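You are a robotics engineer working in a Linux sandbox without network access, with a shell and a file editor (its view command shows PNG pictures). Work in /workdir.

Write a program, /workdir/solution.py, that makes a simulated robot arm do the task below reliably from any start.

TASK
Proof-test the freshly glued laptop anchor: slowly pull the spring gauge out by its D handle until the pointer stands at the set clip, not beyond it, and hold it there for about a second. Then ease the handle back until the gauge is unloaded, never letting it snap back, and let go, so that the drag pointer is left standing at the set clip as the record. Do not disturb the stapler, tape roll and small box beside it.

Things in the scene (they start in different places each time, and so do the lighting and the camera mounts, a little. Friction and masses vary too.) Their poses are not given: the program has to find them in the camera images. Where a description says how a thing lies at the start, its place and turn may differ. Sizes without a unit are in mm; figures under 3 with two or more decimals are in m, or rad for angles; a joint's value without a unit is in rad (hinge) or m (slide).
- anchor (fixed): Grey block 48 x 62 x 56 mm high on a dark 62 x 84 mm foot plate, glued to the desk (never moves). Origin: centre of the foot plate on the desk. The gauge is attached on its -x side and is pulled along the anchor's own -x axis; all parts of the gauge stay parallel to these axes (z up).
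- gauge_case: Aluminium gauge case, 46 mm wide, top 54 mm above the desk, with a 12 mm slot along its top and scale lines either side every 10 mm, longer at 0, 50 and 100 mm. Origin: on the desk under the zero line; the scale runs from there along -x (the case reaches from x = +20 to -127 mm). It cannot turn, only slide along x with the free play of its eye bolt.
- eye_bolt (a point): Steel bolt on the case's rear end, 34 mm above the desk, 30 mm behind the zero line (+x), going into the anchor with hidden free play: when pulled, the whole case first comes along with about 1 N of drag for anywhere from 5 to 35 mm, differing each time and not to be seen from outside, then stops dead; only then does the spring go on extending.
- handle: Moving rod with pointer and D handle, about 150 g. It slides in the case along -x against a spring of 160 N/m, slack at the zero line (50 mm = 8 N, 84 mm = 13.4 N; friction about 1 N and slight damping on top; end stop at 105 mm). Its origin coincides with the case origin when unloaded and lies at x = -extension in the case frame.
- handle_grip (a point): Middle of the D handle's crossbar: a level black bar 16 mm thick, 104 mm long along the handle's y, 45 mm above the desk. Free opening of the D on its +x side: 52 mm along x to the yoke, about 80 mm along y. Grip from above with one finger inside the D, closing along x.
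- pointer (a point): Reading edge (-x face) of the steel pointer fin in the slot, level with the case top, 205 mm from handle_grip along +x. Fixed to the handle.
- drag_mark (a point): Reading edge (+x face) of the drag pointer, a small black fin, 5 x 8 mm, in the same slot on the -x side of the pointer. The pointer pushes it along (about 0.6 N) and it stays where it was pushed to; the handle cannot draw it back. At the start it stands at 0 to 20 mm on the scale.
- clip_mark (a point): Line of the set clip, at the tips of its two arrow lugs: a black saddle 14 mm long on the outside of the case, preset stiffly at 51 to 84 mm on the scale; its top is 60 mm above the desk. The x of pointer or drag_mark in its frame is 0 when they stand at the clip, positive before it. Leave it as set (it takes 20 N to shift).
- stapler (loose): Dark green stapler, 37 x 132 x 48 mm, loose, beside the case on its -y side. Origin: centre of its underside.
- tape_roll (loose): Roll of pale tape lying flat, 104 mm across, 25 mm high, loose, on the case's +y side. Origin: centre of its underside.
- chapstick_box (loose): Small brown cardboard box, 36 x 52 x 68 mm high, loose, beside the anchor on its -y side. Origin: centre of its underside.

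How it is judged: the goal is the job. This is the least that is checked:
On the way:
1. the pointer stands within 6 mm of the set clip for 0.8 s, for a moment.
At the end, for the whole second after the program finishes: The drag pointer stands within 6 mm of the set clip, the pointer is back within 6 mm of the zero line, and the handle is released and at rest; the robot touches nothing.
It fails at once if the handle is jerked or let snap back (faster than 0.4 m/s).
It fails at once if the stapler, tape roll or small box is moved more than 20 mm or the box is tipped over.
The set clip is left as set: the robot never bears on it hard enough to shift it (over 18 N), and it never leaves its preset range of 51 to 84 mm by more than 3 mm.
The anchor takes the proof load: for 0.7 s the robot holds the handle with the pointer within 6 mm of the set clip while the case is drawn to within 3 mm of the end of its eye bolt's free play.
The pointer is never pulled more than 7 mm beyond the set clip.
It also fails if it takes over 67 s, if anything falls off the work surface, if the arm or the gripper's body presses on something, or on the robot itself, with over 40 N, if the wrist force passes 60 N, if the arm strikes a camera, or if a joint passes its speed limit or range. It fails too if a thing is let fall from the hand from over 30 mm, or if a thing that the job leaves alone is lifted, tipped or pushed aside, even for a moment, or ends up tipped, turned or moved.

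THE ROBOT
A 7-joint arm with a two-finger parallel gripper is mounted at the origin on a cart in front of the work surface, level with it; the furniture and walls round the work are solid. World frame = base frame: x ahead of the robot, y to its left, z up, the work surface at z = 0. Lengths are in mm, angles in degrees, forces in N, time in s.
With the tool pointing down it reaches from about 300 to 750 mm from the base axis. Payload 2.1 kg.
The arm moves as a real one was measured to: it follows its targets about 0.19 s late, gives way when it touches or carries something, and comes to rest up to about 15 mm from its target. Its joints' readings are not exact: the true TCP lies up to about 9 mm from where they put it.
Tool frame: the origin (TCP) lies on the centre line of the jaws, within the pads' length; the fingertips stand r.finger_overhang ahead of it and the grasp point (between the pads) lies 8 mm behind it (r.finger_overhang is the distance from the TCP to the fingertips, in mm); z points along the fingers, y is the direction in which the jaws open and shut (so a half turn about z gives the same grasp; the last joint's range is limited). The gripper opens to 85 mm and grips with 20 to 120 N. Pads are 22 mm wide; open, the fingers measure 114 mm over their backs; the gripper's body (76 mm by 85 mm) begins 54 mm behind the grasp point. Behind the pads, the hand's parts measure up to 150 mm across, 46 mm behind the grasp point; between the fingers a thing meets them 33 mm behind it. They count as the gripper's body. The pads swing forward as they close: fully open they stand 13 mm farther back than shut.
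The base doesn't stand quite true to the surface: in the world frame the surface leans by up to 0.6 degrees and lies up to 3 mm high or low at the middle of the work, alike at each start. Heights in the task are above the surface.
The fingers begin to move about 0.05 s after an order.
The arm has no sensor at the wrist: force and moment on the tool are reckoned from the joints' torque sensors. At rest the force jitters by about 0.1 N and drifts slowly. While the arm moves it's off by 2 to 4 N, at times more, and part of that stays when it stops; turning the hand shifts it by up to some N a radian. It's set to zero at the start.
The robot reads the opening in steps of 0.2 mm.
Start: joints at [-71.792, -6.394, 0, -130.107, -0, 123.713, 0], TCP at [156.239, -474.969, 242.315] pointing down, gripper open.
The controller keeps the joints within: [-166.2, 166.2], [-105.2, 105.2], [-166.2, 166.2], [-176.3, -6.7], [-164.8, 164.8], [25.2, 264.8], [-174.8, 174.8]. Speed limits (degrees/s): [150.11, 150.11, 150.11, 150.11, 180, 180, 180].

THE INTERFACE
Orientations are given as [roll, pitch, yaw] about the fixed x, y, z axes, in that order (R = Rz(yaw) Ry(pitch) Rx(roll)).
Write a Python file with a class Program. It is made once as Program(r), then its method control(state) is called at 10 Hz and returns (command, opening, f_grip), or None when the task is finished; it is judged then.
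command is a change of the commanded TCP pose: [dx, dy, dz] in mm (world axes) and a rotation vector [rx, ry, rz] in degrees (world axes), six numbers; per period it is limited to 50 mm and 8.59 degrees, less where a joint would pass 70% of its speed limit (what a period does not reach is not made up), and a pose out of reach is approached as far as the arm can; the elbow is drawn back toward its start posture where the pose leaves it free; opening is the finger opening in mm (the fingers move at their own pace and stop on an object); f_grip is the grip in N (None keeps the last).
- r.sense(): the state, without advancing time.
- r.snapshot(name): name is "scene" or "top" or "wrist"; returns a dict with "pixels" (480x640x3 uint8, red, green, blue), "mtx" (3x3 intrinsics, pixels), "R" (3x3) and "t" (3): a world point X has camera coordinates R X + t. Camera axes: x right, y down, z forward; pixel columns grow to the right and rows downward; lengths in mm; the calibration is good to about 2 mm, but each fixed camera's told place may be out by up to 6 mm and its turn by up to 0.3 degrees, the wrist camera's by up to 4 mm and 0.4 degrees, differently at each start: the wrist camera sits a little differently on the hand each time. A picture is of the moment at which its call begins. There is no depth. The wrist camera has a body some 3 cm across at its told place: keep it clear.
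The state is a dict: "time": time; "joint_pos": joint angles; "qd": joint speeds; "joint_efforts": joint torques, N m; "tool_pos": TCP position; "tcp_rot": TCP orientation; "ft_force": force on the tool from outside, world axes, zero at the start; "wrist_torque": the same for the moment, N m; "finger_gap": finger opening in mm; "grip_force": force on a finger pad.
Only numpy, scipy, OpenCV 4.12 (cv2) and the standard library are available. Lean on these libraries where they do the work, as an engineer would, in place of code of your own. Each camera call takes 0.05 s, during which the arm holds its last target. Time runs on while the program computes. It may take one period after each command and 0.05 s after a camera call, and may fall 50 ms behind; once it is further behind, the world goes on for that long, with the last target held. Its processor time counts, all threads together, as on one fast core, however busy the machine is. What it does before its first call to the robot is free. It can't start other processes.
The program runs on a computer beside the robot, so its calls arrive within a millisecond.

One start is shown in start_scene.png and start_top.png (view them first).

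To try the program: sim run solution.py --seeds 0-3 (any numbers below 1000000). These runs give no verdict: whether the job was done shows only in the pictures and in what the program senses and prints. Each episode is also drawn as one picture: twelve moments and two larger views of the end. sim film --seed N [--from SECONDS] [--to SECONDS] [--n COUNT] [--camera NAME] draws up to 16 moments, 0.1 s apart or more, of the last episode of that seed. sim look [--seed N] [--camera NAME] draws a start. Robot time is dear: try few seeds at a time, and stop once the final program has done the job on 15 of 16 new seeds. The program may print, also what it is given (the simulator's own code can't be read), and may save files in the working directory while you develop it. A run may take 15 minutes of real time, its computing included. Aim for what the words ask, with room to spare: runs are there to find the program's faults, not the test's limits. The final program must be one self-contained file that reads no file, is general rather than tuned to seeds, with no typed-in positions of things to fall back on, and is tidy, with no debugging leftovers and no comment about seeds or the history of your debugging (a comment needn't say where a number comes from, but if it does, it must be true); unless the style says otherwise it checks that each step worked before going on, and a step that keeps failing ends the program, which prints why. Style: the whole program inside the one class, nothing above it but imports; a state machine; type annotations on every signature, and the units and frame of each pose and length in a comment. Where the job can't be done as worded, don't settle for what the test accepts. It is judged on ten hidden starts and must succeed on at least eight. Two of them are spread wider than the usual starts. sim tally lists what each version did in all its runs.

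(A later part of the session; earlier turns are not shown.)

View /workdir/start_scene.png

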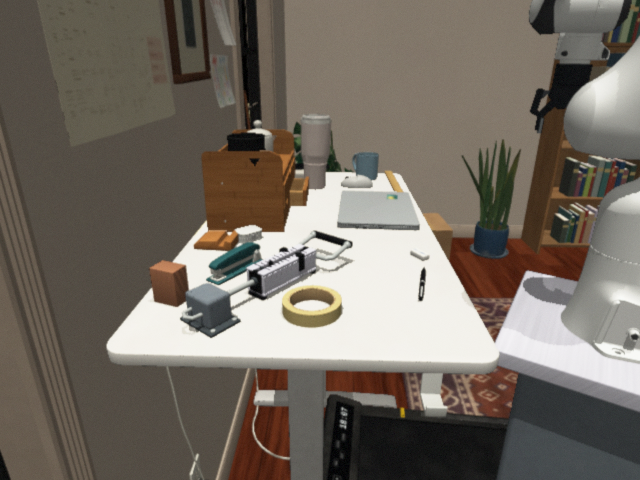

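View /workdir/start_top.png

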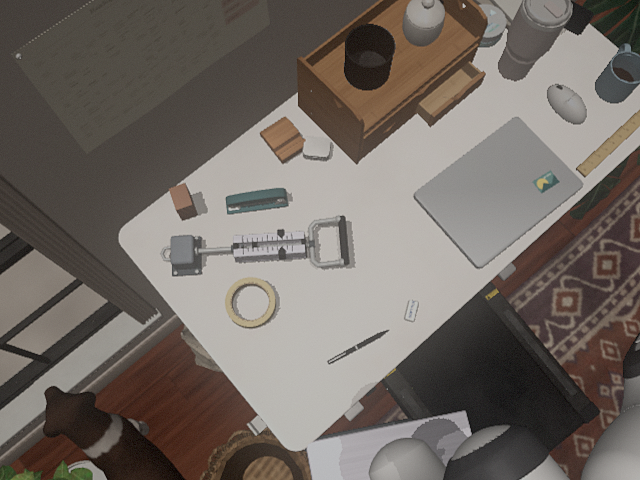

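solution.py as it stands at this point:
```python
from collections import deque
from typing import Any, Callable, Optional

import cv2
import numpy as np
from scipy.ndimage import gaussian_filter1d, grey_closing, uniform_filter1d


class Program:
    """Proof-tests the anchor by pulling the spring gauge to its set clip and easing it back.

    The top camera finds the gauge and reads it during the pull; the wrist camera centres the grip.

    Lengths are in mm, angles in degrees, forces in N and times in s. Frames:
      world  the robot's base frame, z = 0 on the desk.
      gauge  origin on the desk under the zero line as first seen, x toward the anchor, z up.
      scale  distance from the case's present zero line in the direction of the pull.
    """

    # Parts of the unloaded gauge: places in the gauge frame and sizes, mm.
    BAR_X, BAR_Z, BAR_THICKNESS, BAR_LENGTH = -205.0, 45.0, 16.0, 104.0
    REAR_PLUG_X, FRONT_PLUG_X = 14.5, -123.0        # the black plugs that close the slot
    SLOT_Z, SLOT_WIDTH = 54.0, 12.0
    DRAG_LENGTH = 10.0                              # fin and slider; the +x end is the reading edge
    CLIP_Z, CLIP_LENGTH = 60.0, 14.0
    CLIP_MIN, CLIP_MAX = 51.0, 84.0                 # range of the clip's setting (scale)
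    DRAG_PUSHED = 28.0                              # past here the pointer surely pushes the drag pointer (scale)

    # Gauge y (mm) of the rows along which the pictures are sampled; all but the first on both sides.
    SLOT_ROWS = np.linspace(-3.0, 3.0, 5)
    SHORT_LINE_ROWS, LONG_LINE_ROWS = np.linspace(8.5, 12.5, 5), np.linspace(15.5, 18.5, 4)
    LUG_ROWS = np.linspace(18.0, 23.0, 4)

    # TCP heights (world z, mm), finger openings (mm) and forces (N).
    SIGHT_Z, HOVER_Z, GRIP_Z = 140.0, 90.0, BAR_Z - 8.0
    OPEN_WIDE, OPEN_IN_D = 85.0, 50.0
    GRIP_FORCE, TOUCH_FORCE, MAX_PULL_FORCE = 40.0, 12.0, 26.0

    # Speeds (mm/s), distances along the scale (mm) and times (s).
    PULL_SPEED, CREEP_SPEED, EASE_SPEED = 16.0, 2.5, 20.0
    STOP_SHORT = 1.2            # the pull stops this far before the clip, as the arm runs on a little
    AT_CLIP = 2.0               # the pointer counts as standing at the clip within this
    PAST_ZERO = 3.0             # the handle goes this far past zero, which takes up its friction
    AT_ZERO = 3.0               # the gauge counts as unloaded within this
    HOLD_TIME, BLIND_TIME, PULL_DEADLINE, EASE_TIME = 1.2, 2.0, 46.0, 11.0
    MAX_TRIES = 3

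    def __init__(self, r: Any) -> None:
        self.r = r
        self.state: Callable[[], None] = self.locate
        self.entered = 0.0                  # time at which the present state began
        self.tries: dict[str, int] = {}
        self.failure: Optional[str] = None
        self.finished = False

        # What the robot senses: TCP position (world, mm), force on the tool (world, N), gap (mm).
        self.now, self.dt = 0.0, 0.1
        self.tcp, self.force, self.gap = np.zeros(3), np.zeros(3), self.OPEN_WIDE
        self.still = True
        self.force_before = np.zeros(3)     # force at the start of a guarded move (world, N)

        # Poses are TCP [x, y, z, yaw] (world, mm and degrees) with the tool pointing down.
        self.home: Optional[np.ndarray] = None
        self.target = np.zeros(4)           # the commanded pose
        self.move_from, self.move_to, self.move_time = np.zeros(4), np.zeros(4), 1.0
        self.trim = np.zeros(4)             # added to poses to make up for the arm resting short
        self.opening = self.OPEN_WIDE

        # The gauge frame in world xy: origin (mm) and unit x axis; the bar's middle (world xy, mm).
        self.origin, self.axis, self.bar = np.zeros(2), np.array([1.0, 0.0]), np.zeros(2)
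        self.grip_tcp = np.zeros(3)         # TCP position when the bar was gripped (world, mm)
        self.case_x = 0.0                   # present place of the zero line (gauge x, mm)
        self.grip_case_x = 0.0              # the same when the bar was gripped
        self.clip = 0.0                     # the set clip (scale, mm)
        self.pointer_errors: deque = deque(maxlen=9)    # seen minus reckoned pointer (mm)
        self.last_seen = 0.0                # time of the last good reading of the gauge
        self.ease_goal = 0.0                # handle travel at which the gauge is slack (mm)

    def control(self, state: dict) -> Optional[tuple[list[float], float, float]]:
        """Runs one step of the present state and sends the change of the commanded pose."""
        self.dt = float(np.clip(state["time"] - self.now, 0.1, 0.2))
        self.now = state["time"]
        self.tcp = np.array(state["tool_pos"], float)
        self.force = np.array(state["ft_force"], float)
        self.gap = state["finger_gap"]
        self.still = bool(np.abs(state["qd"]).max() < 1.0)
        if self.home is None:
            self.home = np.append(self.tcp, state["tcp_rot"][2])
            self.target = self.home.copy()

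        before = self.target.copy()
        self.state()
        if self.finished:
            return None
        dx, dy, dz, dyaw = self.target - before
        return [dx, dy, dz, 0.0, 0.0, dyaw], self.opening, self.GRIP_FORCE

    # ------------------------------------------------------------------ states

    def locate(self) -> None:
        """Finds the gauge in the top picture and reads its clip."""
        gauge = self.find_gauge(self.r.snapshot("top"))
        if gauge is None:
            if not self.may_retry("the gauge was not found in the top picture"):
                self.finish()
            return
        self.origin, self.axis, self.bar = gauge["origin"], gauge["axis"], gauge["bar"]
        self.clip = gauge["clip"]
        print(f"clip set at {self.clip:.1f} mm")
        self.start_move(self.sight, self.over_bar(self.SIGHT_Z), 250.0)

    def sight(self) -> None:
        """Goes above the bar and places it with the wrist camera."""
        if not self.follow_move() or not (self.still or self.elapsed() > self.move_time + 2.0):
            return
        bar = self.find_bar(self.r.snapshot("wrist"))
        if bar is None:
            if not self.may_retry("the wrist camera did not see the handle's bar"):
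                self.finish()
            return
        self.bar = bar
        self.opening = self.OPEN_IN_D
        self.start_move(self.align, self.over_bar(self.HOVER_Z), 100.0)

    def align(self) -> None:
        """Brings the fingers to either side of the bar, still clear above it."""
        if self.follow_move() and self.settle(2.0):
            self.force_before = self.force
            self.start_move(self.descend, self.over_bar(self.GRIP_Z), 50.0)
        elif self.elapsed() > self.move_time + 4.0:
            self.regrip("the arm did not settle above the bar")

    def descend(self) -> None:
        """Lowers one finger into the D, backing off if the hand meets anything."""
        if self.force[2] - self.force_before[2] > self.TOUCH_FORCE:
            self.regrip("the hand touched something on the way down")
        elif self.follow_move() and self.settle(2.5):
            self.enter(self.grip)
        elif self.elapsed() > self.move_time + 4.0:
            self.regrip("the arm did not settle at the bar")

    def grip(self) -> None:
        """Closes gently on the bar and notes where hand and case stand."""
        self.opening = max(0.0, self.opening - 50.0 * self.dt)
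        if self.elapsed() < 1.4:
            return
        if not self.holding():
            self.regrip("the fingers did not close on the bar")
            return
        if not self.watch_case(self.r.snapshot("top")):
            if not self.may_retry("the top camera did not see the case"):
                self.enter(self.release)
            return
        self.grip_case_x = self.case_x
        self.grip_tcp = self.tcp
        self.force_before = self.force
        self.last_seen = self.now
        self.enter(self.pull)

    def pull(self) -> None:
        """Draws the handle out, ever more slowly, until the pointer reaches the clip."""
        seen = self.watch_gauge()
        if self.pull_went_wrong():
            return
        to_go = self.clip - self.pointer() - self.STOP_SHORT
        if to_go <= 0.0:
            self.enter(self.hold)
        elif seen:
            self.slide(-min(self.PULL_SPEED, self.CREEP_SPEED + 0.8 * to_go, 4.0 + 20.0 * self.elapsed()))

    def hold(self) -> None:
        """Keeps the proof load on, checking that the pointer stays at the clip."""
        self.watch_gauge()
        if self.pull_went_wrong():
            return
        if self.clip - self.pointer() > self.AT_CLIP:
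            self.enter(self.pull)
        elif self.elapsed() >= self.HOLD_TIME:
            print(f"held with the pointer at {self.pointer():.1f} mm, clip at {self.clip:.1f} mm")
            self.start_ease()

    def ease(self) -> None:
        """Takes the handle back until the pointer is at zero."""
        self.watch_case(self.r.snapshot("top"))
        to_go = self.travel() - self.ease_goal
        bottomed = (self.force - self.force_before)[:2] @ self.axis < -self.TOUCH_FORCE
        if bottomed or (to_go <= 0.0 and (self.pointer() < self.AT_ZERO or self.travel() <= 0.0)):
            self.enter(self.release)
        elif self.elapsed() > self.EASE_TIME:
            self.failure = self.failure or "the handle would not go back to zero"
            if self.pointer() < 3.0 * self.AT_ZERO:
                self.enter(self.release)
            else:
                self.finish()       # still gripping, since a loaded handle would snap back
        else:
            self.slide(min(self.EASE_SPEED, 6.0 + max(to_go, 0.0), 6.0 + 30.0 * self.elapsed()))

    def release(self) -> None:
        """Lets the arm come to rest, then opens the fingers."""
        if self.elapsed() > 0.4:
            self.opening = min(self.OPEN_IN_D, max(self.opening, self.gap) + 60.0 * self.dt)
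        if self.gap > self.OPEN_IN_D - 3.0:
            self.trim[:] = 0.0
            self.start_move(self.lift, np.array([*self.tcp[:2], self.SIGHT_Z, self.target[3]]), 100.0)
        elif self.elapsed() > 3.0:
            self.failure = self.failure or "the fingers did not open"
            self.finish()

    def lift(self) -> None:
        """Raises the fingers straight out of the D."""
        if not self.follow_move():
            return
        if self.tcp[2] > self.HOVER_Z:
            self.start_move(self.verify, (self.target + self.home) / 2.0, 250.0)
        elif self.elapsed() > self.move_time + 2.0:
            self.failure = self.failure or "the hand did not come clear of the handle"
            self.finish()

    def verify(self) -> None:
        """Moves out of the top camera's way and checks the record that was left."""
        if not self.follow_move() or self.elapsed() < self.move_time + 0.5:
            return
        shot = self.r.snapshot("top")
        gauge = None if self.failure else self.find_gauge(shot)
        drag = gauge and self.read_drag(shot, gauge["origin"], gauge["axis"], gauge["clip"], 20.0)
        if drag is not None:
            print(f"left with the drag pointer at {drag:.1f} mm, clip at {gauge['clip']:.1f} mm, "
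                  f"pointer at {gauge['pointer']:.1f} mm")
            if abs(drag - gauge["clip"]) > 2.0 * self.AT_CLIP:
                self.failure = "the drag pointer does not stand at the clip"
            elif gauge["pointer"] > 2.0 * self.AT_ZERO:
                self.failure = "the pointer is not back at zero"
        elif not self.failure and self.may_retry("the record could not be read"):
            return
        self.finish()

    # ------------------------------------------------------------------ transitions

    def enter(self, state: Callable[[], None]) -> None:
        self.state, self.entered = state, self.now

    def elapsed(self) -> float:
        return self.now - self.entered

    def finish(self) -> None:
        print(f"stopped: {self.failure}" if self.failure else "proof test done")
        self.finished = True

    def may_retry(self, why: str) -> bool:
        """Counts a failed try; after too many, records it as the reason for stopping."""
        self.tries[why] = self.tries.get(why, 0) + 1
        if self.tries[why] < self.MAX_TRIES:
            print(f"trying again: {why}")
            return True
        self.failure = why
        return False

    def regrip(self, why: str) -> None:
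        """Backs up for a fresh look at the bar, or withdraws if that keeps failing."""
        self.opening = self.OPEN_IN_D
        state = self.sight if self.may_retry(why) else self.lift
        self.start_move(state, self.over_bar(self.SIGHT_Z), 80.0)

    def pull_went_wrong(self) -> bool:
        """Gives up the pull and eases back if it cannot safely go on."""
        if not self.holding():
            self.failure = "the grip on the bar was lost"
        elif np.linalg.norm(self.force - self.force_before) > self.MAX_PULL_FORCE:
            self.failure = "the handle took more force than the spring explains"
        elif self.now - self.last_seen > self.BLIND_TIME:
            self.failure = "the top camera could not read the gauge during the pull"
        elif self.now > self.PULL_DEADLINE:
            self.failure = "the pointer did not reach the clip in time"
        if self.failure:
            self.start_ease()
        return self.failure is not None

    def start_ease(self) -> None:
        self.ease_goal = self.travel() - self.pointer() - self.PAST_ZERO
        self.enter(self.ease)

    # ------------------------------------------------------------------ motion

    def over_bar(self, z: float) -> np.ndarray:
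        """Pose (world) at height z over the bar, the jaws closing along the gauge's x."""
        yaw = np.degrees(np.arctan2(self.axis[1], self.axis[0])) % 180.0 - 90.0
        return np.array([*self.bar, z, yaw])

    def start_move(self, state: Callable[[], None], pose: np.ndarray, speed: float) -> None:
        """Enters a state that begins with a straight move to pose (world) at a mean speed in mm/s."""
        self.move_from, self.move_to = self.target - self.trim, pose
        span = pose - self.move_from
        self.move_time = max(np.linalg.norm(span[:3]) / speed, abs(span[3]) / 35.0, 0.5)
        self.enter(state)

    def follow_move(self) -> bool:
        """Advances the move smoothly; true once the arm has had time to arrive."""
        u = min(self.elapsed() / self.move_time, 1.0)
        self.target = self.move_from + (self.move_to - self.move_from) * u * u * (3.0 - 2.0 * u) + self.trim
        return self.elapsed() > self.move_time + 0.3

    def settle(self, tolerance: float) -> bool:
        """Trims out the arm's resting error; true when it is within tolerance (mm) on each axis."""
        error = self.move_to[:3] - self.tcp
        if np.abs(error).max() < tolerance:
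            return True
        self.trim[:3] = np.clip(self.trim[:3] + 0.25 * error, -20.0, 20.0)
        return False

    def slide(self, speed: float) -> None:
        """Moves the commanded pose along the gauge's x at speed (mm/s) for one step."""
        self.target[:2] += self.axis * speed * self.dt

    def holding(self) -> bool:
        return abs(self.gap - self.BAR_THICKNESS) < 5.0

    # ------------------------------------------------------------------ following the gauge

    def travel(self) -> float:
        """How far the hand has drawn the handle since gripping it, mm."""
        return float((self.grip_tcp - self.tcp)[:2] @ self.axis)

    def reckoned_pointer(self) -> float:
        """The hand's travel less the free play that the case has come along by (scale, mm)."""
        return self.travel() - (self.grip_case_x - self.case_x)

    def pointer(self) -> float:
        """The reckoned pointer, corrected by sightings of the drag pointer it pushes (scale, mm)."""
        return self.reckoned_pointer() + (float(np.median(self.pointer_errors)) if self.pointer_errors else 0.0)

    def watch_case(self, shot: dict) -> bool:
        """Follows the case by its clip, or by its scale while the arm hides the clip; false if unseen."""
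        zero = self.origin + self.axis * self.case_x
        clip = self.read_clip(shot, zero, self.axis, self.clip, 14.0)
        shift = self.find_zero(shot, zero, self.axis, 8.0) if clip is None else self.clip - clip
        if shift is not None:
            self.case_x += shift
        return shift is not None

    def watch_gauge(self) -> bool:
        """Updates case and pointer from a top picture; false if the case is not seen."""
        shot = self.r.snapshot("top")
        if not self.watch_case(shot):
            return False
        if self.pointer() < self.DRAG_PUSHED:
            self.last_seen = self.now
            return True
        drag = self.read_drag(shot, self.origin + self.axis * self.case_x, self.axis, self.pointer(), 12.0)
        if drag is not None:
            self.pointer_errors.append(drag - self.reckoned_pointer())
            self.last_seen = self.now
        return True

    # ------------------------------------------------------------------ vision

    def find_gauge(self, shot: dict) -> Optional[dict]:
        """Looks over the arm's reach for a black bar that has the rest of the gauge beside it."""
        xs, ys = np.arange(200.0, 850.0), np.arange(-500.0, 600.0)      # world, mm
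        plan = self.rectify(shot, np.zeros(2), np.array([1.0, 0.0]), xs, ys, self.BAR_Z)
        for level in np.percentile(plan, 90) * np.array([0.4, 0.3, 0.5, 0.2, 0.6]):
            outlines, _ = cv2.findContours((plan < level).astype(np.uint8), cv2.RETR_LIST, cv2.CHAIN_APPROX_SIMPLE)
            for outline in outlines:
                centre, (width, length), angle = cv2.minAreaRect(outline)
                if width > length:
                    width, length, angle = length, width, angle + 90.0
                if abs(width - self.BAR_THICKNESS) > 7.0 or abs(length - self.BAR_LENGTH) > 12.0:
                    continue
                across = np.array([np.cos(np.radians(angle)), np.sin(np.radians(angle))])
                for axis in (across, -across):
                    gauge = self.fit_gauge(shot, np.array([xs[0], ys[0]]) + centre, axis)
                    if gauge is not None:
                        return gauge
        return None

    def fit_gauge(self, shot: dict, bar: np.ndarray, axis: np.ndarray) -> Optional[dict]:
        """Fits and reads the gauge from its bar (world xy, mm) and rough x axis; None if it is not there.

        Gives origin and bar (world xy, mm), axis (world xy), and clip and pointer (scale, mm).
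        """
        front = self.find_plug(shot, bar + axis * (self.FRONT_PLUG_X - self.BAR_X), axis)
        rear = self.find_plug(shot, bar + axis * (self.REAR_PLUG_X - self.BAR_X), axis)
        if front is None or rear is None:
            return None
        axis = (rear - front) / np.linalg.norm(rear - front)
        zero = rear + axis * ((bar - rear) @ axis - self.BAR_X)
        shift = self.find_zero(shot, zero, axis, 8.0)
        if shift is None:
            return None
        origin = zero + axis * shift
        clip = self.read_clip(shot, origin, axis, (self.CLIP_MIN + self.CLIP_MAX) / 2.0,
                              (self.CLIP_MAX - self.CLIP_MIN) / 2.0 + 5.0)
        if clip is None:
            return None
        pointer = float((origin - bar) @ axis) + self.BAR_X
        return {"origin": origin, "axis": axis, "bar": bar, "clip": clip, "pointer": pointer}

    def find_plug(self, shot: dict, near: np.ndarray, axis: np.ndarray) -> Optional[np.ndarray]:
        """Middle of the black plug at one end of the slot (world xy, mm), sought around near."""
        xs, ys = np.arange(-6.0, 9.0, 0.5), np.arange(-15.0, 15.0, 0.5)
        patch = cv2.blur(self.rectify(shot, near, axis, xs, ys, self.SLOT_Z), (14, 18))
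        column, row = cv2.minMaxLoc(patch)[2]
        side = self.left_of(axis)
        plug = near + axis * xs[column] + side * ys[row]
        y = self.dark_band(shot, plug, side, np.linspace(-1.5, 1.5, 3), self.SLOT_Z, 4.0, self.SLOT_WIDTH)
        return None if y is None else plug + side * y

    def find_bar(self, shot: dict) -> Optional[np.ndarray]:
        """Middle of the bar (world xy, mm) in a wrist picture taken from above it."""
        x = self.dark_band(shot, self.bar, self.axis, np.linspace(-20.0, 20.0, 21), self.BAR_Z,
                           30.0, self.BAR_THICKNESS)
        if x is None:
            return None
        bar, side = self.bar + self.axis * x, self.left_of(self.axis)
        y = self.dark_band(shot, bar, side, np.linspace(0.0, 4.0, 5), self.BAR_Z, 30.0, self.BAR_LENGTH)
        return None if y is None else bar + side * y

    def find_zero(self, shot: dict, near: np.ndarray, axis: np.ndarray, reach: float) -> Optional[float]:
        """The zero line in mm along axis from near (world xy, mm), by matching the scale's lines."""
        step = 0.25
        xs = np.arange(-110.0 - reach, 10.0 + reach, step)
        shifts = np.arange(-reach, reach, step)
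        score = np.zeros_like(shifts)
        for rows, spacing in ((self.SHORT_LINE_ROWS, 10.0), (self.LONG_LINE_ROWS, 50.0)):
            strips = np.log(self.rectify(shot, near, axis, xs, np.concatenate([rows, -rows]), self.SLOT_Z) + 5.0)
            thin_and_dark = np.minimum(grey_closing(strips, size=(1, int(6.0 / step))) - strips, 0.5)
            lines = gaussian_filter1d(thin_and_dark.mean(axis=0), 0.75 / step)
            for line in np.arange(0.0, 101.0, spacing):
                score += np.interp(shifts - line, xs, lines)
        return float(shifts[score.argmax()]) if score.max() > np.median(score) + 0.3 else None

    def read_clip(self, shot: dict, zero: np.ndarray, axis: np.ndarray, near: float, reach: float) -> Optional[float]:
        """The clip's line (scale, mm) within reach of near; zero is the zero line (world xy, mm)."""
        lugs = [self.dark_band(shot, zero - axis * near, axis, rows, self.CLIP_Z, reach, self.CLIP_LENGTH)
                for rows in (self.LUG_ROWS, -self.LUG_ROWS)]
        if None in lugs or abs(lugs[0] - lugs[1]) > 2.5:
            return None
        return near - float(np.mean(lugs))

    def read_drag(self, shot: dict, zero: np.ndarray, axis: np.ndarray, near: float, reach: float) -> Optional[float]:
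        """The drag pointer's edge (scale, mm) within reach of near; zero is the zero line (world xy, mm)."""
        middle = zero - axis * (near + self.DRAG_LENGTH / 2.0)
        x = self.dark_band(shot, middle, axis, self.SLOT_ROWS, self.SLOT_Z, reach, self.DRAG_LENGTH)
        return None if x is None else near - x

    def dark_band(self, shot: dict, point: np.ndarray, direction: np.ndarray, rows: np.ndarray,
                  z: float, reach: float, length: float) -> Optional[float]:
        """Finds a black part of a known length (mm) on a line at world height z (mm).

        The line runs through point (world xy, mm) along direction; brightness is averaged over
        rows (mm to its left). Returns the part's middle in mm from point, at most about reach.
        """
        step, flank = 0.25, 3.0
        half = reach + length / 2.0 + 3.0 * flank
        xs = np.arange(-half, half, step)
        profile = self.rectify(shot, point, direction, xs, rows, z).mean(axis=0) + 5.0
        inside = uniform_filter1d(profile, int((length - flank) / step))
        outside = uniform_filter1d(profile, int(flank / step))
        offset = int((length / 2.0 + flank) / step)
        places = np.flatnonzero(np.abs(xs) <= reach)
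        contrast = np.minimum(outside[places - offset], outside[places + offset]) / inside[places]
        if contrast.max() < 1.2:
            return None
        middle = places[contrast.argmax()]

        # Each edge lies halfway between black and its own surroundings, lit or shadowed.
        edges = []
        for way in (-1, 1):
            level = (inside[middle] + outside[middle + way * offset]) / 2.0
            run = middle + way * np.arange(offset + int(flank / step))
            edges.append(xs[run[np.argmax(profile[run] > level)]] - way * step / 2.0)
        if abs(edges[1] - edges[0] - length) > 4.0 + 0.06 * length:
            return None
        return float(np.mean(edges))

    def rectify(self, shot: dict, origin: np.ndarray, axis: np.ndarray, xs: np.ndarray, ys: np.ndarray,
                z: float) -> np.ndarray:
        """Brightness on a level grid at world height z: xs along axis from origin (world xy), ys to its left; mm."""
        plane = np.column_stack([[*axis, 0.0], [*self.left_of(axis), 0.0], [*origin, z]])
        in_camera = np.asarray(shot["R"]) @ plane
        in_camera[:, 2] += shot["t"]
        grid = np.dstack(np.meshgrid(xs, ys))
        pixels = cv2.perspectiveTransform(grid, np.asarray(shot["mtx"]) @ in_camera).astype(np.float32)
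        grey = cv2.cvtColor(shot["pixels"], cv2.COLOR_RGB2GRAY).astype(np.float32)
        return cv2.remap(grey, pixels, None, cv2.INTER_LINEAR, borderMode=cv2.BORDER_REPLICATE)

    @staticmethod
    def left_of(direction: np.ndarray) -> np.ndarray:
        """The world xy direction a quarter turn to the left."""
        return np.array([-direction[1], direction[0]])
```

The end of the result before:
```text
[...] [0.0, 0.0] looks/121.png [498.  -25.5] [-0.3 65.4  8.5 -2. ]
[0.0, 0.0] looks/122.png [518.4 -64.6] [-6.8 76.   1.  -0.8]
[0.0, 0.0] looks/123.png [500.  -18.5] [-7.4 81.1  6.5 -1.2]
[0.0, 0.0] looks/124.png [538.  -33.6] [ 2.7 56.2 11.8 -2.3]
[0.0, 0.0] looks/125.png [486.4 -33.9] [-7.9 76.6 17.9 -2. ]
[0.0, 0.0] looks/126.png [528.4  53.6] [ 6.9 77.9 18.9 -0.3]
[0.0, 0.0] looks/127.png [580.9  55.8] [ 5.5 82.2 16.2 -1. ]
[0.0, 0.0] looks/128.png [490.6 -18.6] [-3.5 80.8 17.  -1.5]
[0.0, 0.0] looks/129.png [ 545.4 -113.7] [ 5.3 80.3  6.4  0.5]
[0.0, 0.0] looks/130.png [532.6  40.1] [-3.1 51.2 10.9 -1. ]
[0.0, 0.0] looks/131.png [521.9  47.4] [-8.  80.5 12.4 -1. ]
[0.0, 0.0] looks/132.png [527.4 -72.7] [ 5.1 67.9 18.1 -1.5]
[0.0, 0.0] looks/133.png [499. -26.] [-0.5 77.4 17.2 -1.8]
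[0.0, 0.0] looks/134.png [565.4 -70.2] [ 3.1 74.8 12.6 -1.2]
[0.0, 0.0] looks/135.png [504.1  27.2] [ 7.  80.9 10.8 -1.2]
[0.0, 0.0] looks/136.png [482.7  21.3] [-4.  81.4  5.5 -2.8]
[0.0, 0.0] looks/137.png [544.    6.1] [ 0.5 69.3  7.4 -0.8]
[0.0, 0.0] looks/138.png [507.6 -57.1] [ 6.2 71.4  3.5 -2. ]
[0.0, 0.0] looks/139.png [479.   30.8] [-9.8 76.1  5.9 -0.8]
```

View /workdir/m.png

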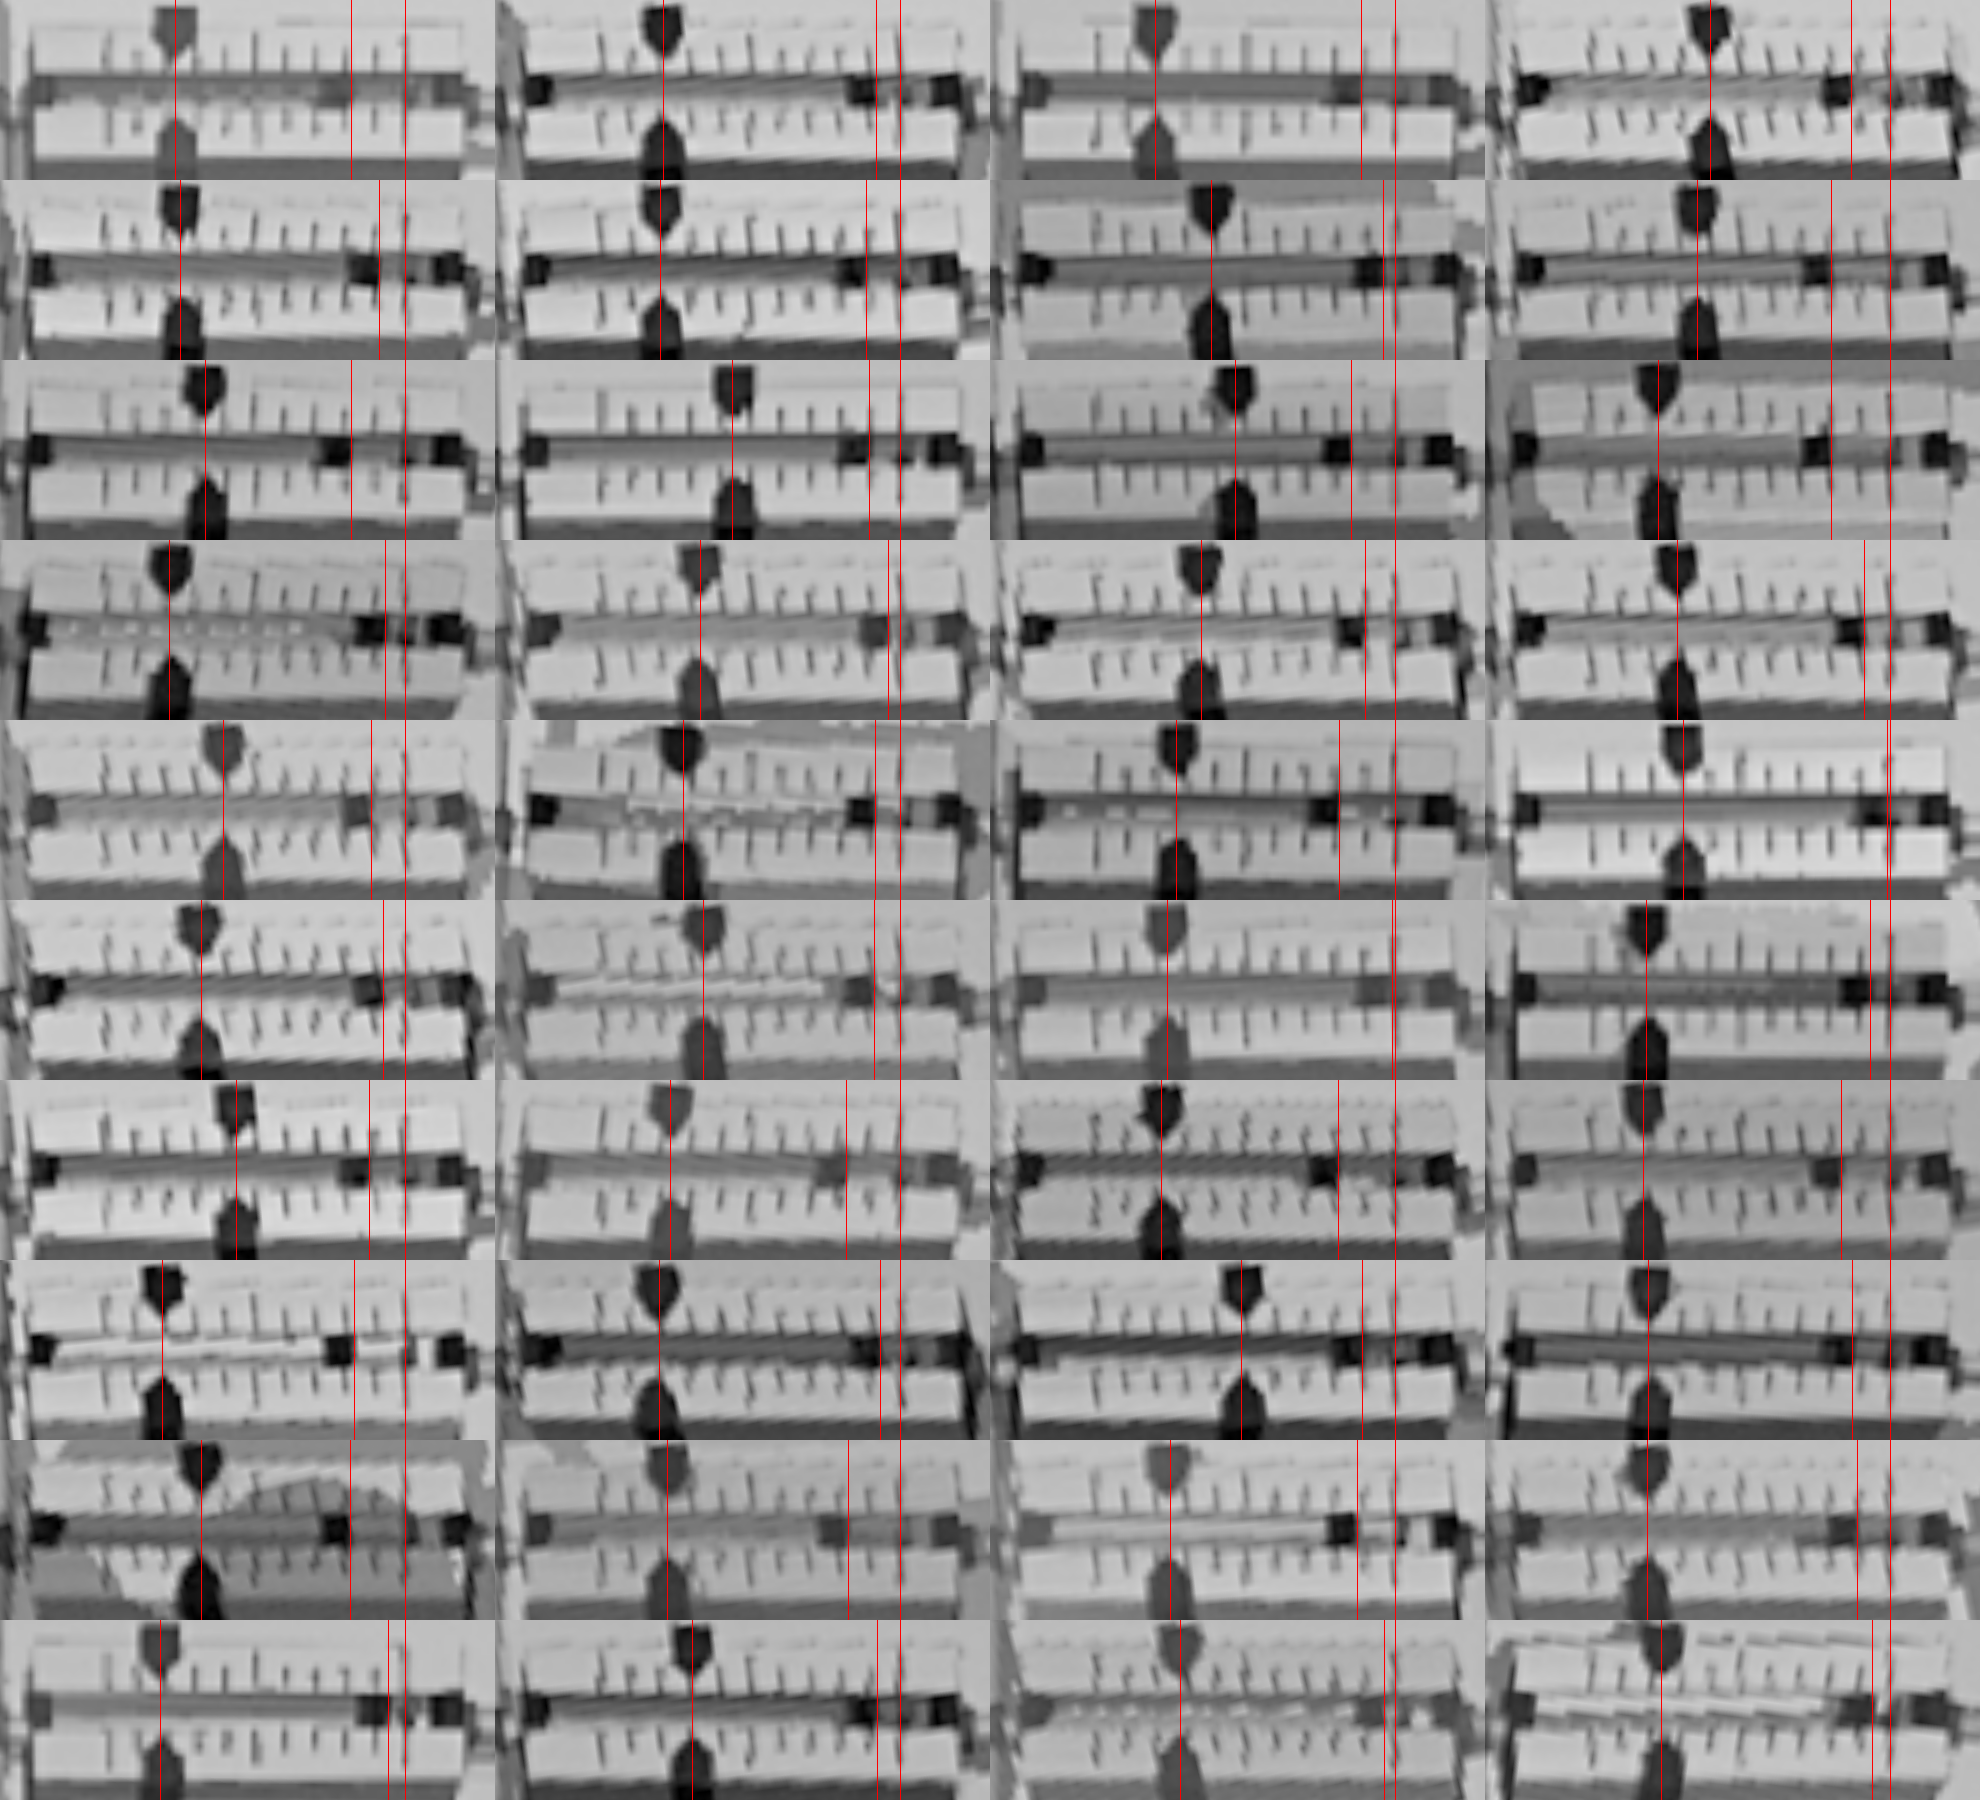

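```bash
cd /workdir; python3 - <<'E'
s=open('solution.py').read()
s=s.replace("self.find_zero(shot, zero, self.axis, 8.0) if","self.find_zero(shot, zero, self.axis, 12.0) if")
s=s.replace("30.0, self.BAR_THICKNESS)","38.0, self.BAR_THICKNESS)").replace("30.0, self.BAR_LENGTH)","38.0, self.BAR_LENGTH)")
open('solution.py','w').write(s)
E
cat > mkdev.sh <<'E'
sed 's/^class Program/class Base/' solution.py > dev.py
cat >> dev.py <<'F'

import pickle,time
class Spy:
    def __init__(s,r):s.r=r;s.shots=[];s.p=None
    def snapshot(s,n):
        d=s.r.snapshot(n);s.shots.append((n,s.p.state.__name__,s.p.now,s.p.tcp,d));return d
class Program(Base):
    def __init__(s,r):
        spy=Spy(r);super().__init__(spy);spy.p=s;s.log=[];s.tail=False
    def closeup(s):
        if s.follow_move() and s.elapsed()>s.move_time+.8:
            s.r.snapshot('wrist');s.finished=True
    def enter(s,st):
        print(f"[{s.now:.1f} {st.__name__}]",end=' ');super().enter(st)
    def finish(s):
        super().finish()
        if not s.tail and s.tcp[2]>100:
            s.tail=True;s.finished=False;s.opening=85
            p=s.over_bar(135);p[:2]+=s.axis*(205-s.clip+s.case_x+15);s.start_move(s.closeup,p,200)
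    def control(s,st):
        o=super().control(st)
        s.log.append((s.state.__name__,st,s.target.copy(),s.case_x,s.reckoned_pointer(),s.pointer()))
        if o is None:
            pickle.dump(dict(log=s.log,shots=s.r.shots,origin=s.origin,axis=s.axis,clip=s.clip,bar=s.bar),open(f'data/d_{time.time():.3f}.pkl','wb'))
        return o
F
E
sh mkdev.sh; for s in 100 129 127; do sim run dev.py --seeds $s; done
cat > a1.py <<'E'
import pickle,glob,cv2,numpy as np,sys
from solution import Program
np.set_printoptions(precision=1,suppress=True,linewidth=200)
p=Program(None);rows=[]
for f in sorted(glob.glob('data/d_*'))[-int(sys.argv[1]):]:
    D=pickle.load(open(f,'rb'));L=D['log'];ax=D['axis']
    H=[l for l in L if l[0]=='hold'];sh=D['shots'][-1][4]
    if not H:print(f,'no hold');continue
    G=[l for l in L if l[0]=='pull'][0]
    z=D['origin']+ax*L[-1][3]+(D['bar']-(D['origin']-205*ax))
    z=z+p.left_of(ax)*(p.dark_band(sh,z-ax*123,p.left_of(ax),np.linspace(-1,1,3),54,8,12) or 0)
    z=z+ax*p.find_zero(sh,z,ax,12)
    c=p.read_clip(sh,z,ax,D['clip'],10);d=p.read_drag(sh,z,ax,D['clip'],12)
    F=np.array([l[1]['ft_force']-G[1]['ft_force'] for l in L if l[0] in('pull','hold','ease')])
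    print('clip top/wrist',np.array([D['clip'],c],float),'drag-clip(wrist)',np.array([d-c]) if c and d else None,'held reck,est',np.array(H[-1][4:]),'case grip,held,end',np.array([G[3],H[-1][3],L[-1][3]]),'Fside,Fz',np.array([abs(F[:,:2]@p.left_of(ax)).max(),abs(F[:,2]).max()]),'gap',G[1]['finger_gap'])
    xs=np.arange(-135,30,.25);ys=np.arange(-28,28,.25)
    hs=[s for s in D['shots'] if s[1]=='hold'][-1][4]
    rows.append(np.hstack([p.rectify(hs,D['origin']+ax*H[-1][3],ax,xs,ys,54),p.rectify(sh,z,ax,xs,ys,54),cv2.resize(cv2.cvtColor(hs['pixels'],cv2.COLOR_RGB2GRAY)[90:370,100:520],(336,224))]))
cv2.imwrite('m.png',np.vstack(rows).astype('u1'))
E
python3 a1.py 3
```

View /workdir/m.png

```text
seed 100: stopped at 33.50 s: the program stopped with an error, or used up its computing time (33.5 s)
  peaks (forces smoothed over 0.04 s; joint_speed as a share of its limit): {'wrist_N': 13.23, 'joint_speed': 0.22}
  printed:
    Traceback (most recent call last):
      File "/workdir/dev.py", line 513, in control
        pickle.dump(dict(log=s.log,shots=s.r.shots,origin=s.origin,axis=s.axis,clip=s.clip,bar=s.bar),open(f'data/d_{time.time():.3f}.pkl','wb'))
        ~~~~~~~~~~~^^^^^^^^^^^^^^^^^^^^^^^^^^^^^^^^^^^^^^^^^^^^^^^^^^^^^^^^^^^^^^^^^^^^^^^^^^^^^^^^^^^^^^^^^^^^^^^^^^^^^^^^^^^^^^^^^^^^^^^^^^^^^^
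    OSError: [Errno 27] File too large
    clip set at 76.8 mm
    [0.0 sight] [4.2 align] [5.5 descend] [7.6 grip] [9.0 pull] [18.4 hold] held with the pointer at 76.5 mm, clip at 76.8 mm
    [19.8 ease] [26.6 release] [27.6 lift] [29.0 verify] left with the drag pointer at 77.9 mm, clip at 77.1 mm, pointer at 0.0 mm
    proof test done
    [30.6 closeup] 
seed 100 drawn, picture: /workdir/pics/film_5_100.png
1 run
seed 129: stopped at 33.90 s: the program stopped with an error, or used up its computing time (33.9 s)
  peaks (forces smoothed over 0.04 s; joint_speed as a share of its limit): {'wrist_N': 13.66, 'joint_speed': 0.21}
  printed:
    Traceback (most recent call last):
      File "/workdir/dev.py", line 513, in control
        pickle.dump(dict(log=s.log,shots=s.r.shots,origin=s.origin,axis=s.axis,clip=s.clip,bar=s.bar),open(f'data/d_{time.time():.3f}.pkl','wb'))
        ~~~~~~~~~~~^^^^^^^^^^^^^^^^^^^^^^^^^^^^^^^^^^^^^^^^^^^^^^^^^^^^^^^^^^^^^^^^^^^^^^^^^^^^^^^^^^^^^^^^^^^^^^^^^^^^^^^^^^^^^^^^^^^^^^^^^^^^^^
    OSError: [Errno 27] File too large
    clip set at 80.1 mm
    [0.0 sight] [4.2 align] [5.6 descend] [7.7 grip] [9.2 pull] [18.6 hold] held with the pointer at 79.7 mm, clip at 80.1 mm
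    [19.9 ease] [27.1 release] [28.1 lift] [29.5 verify] left with the drag pointer at 78.6 mm, clip at 80.1 mm, pointer at -1.7 mm
    proof test done
    [31.2 closeup] 
seed 129 drawn, picture: /workdir/pics/film_6_129.png
1 run
seed 127: stopped at 35.85 s: the program stopped with an error, or used up its computing time (35.85 s)
  peaks (forces smoothed over 0.04 s; joint_speed as a share of its limit): {'wrist_N': 13.98, 'joint_speed': 0.24}
  printed:
    Traceback (most recent call last):
      File "/workdir/dev.py", line 513, in control
        pickle.dump(dict(log=s.log,shots=s.r.shots,origin=s.origin,axis=s.axis,clip=s.clip,bar=s.bar),open(f'data/d_{time.time():.3f}.pkl','wb'))
        ~~~~~~~~~~~^^^^^^^^^^^^^^^^^^^^^^^^^^^^^^^^^^^^^^^^^^^^^^^^^^^^^^^^^^^^^^^^^^^^^^^^^^^^^^^^^^^^^^^^^^^^^^^^^^^^^^^^^^^^^^^^^^^^^^^^^^^^^^
    OSError: [Errno 27] File too large
    clip set at 82.6 mm
    [0.0 sight] [4.8 align] [6.3 descend] [8.4 grip] [9.8 pull] [19.9 hold] held with the pointer at 82.0 mm, clip at 82.6 mm
    [21.2 ease] [28.4 release] [29.4 lift] [30.9 verify] left with the drag pointer at 82.6 mm, clip at 82.3 mm, pointer at 0.0 mm
    proof test done
    [32.8 closeup] 
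seed 127 drawn, picture: /workdir/pics/film_7_127.png
1 run
Traceback (most recent call last):
  File "/workdir/a1.py", line 6, in <module>
    D=pickle.load(open(f,'rb'));L=D['log'];ax=D['axis']
_pickle.UnpicklingError: pickle data was truncated
```

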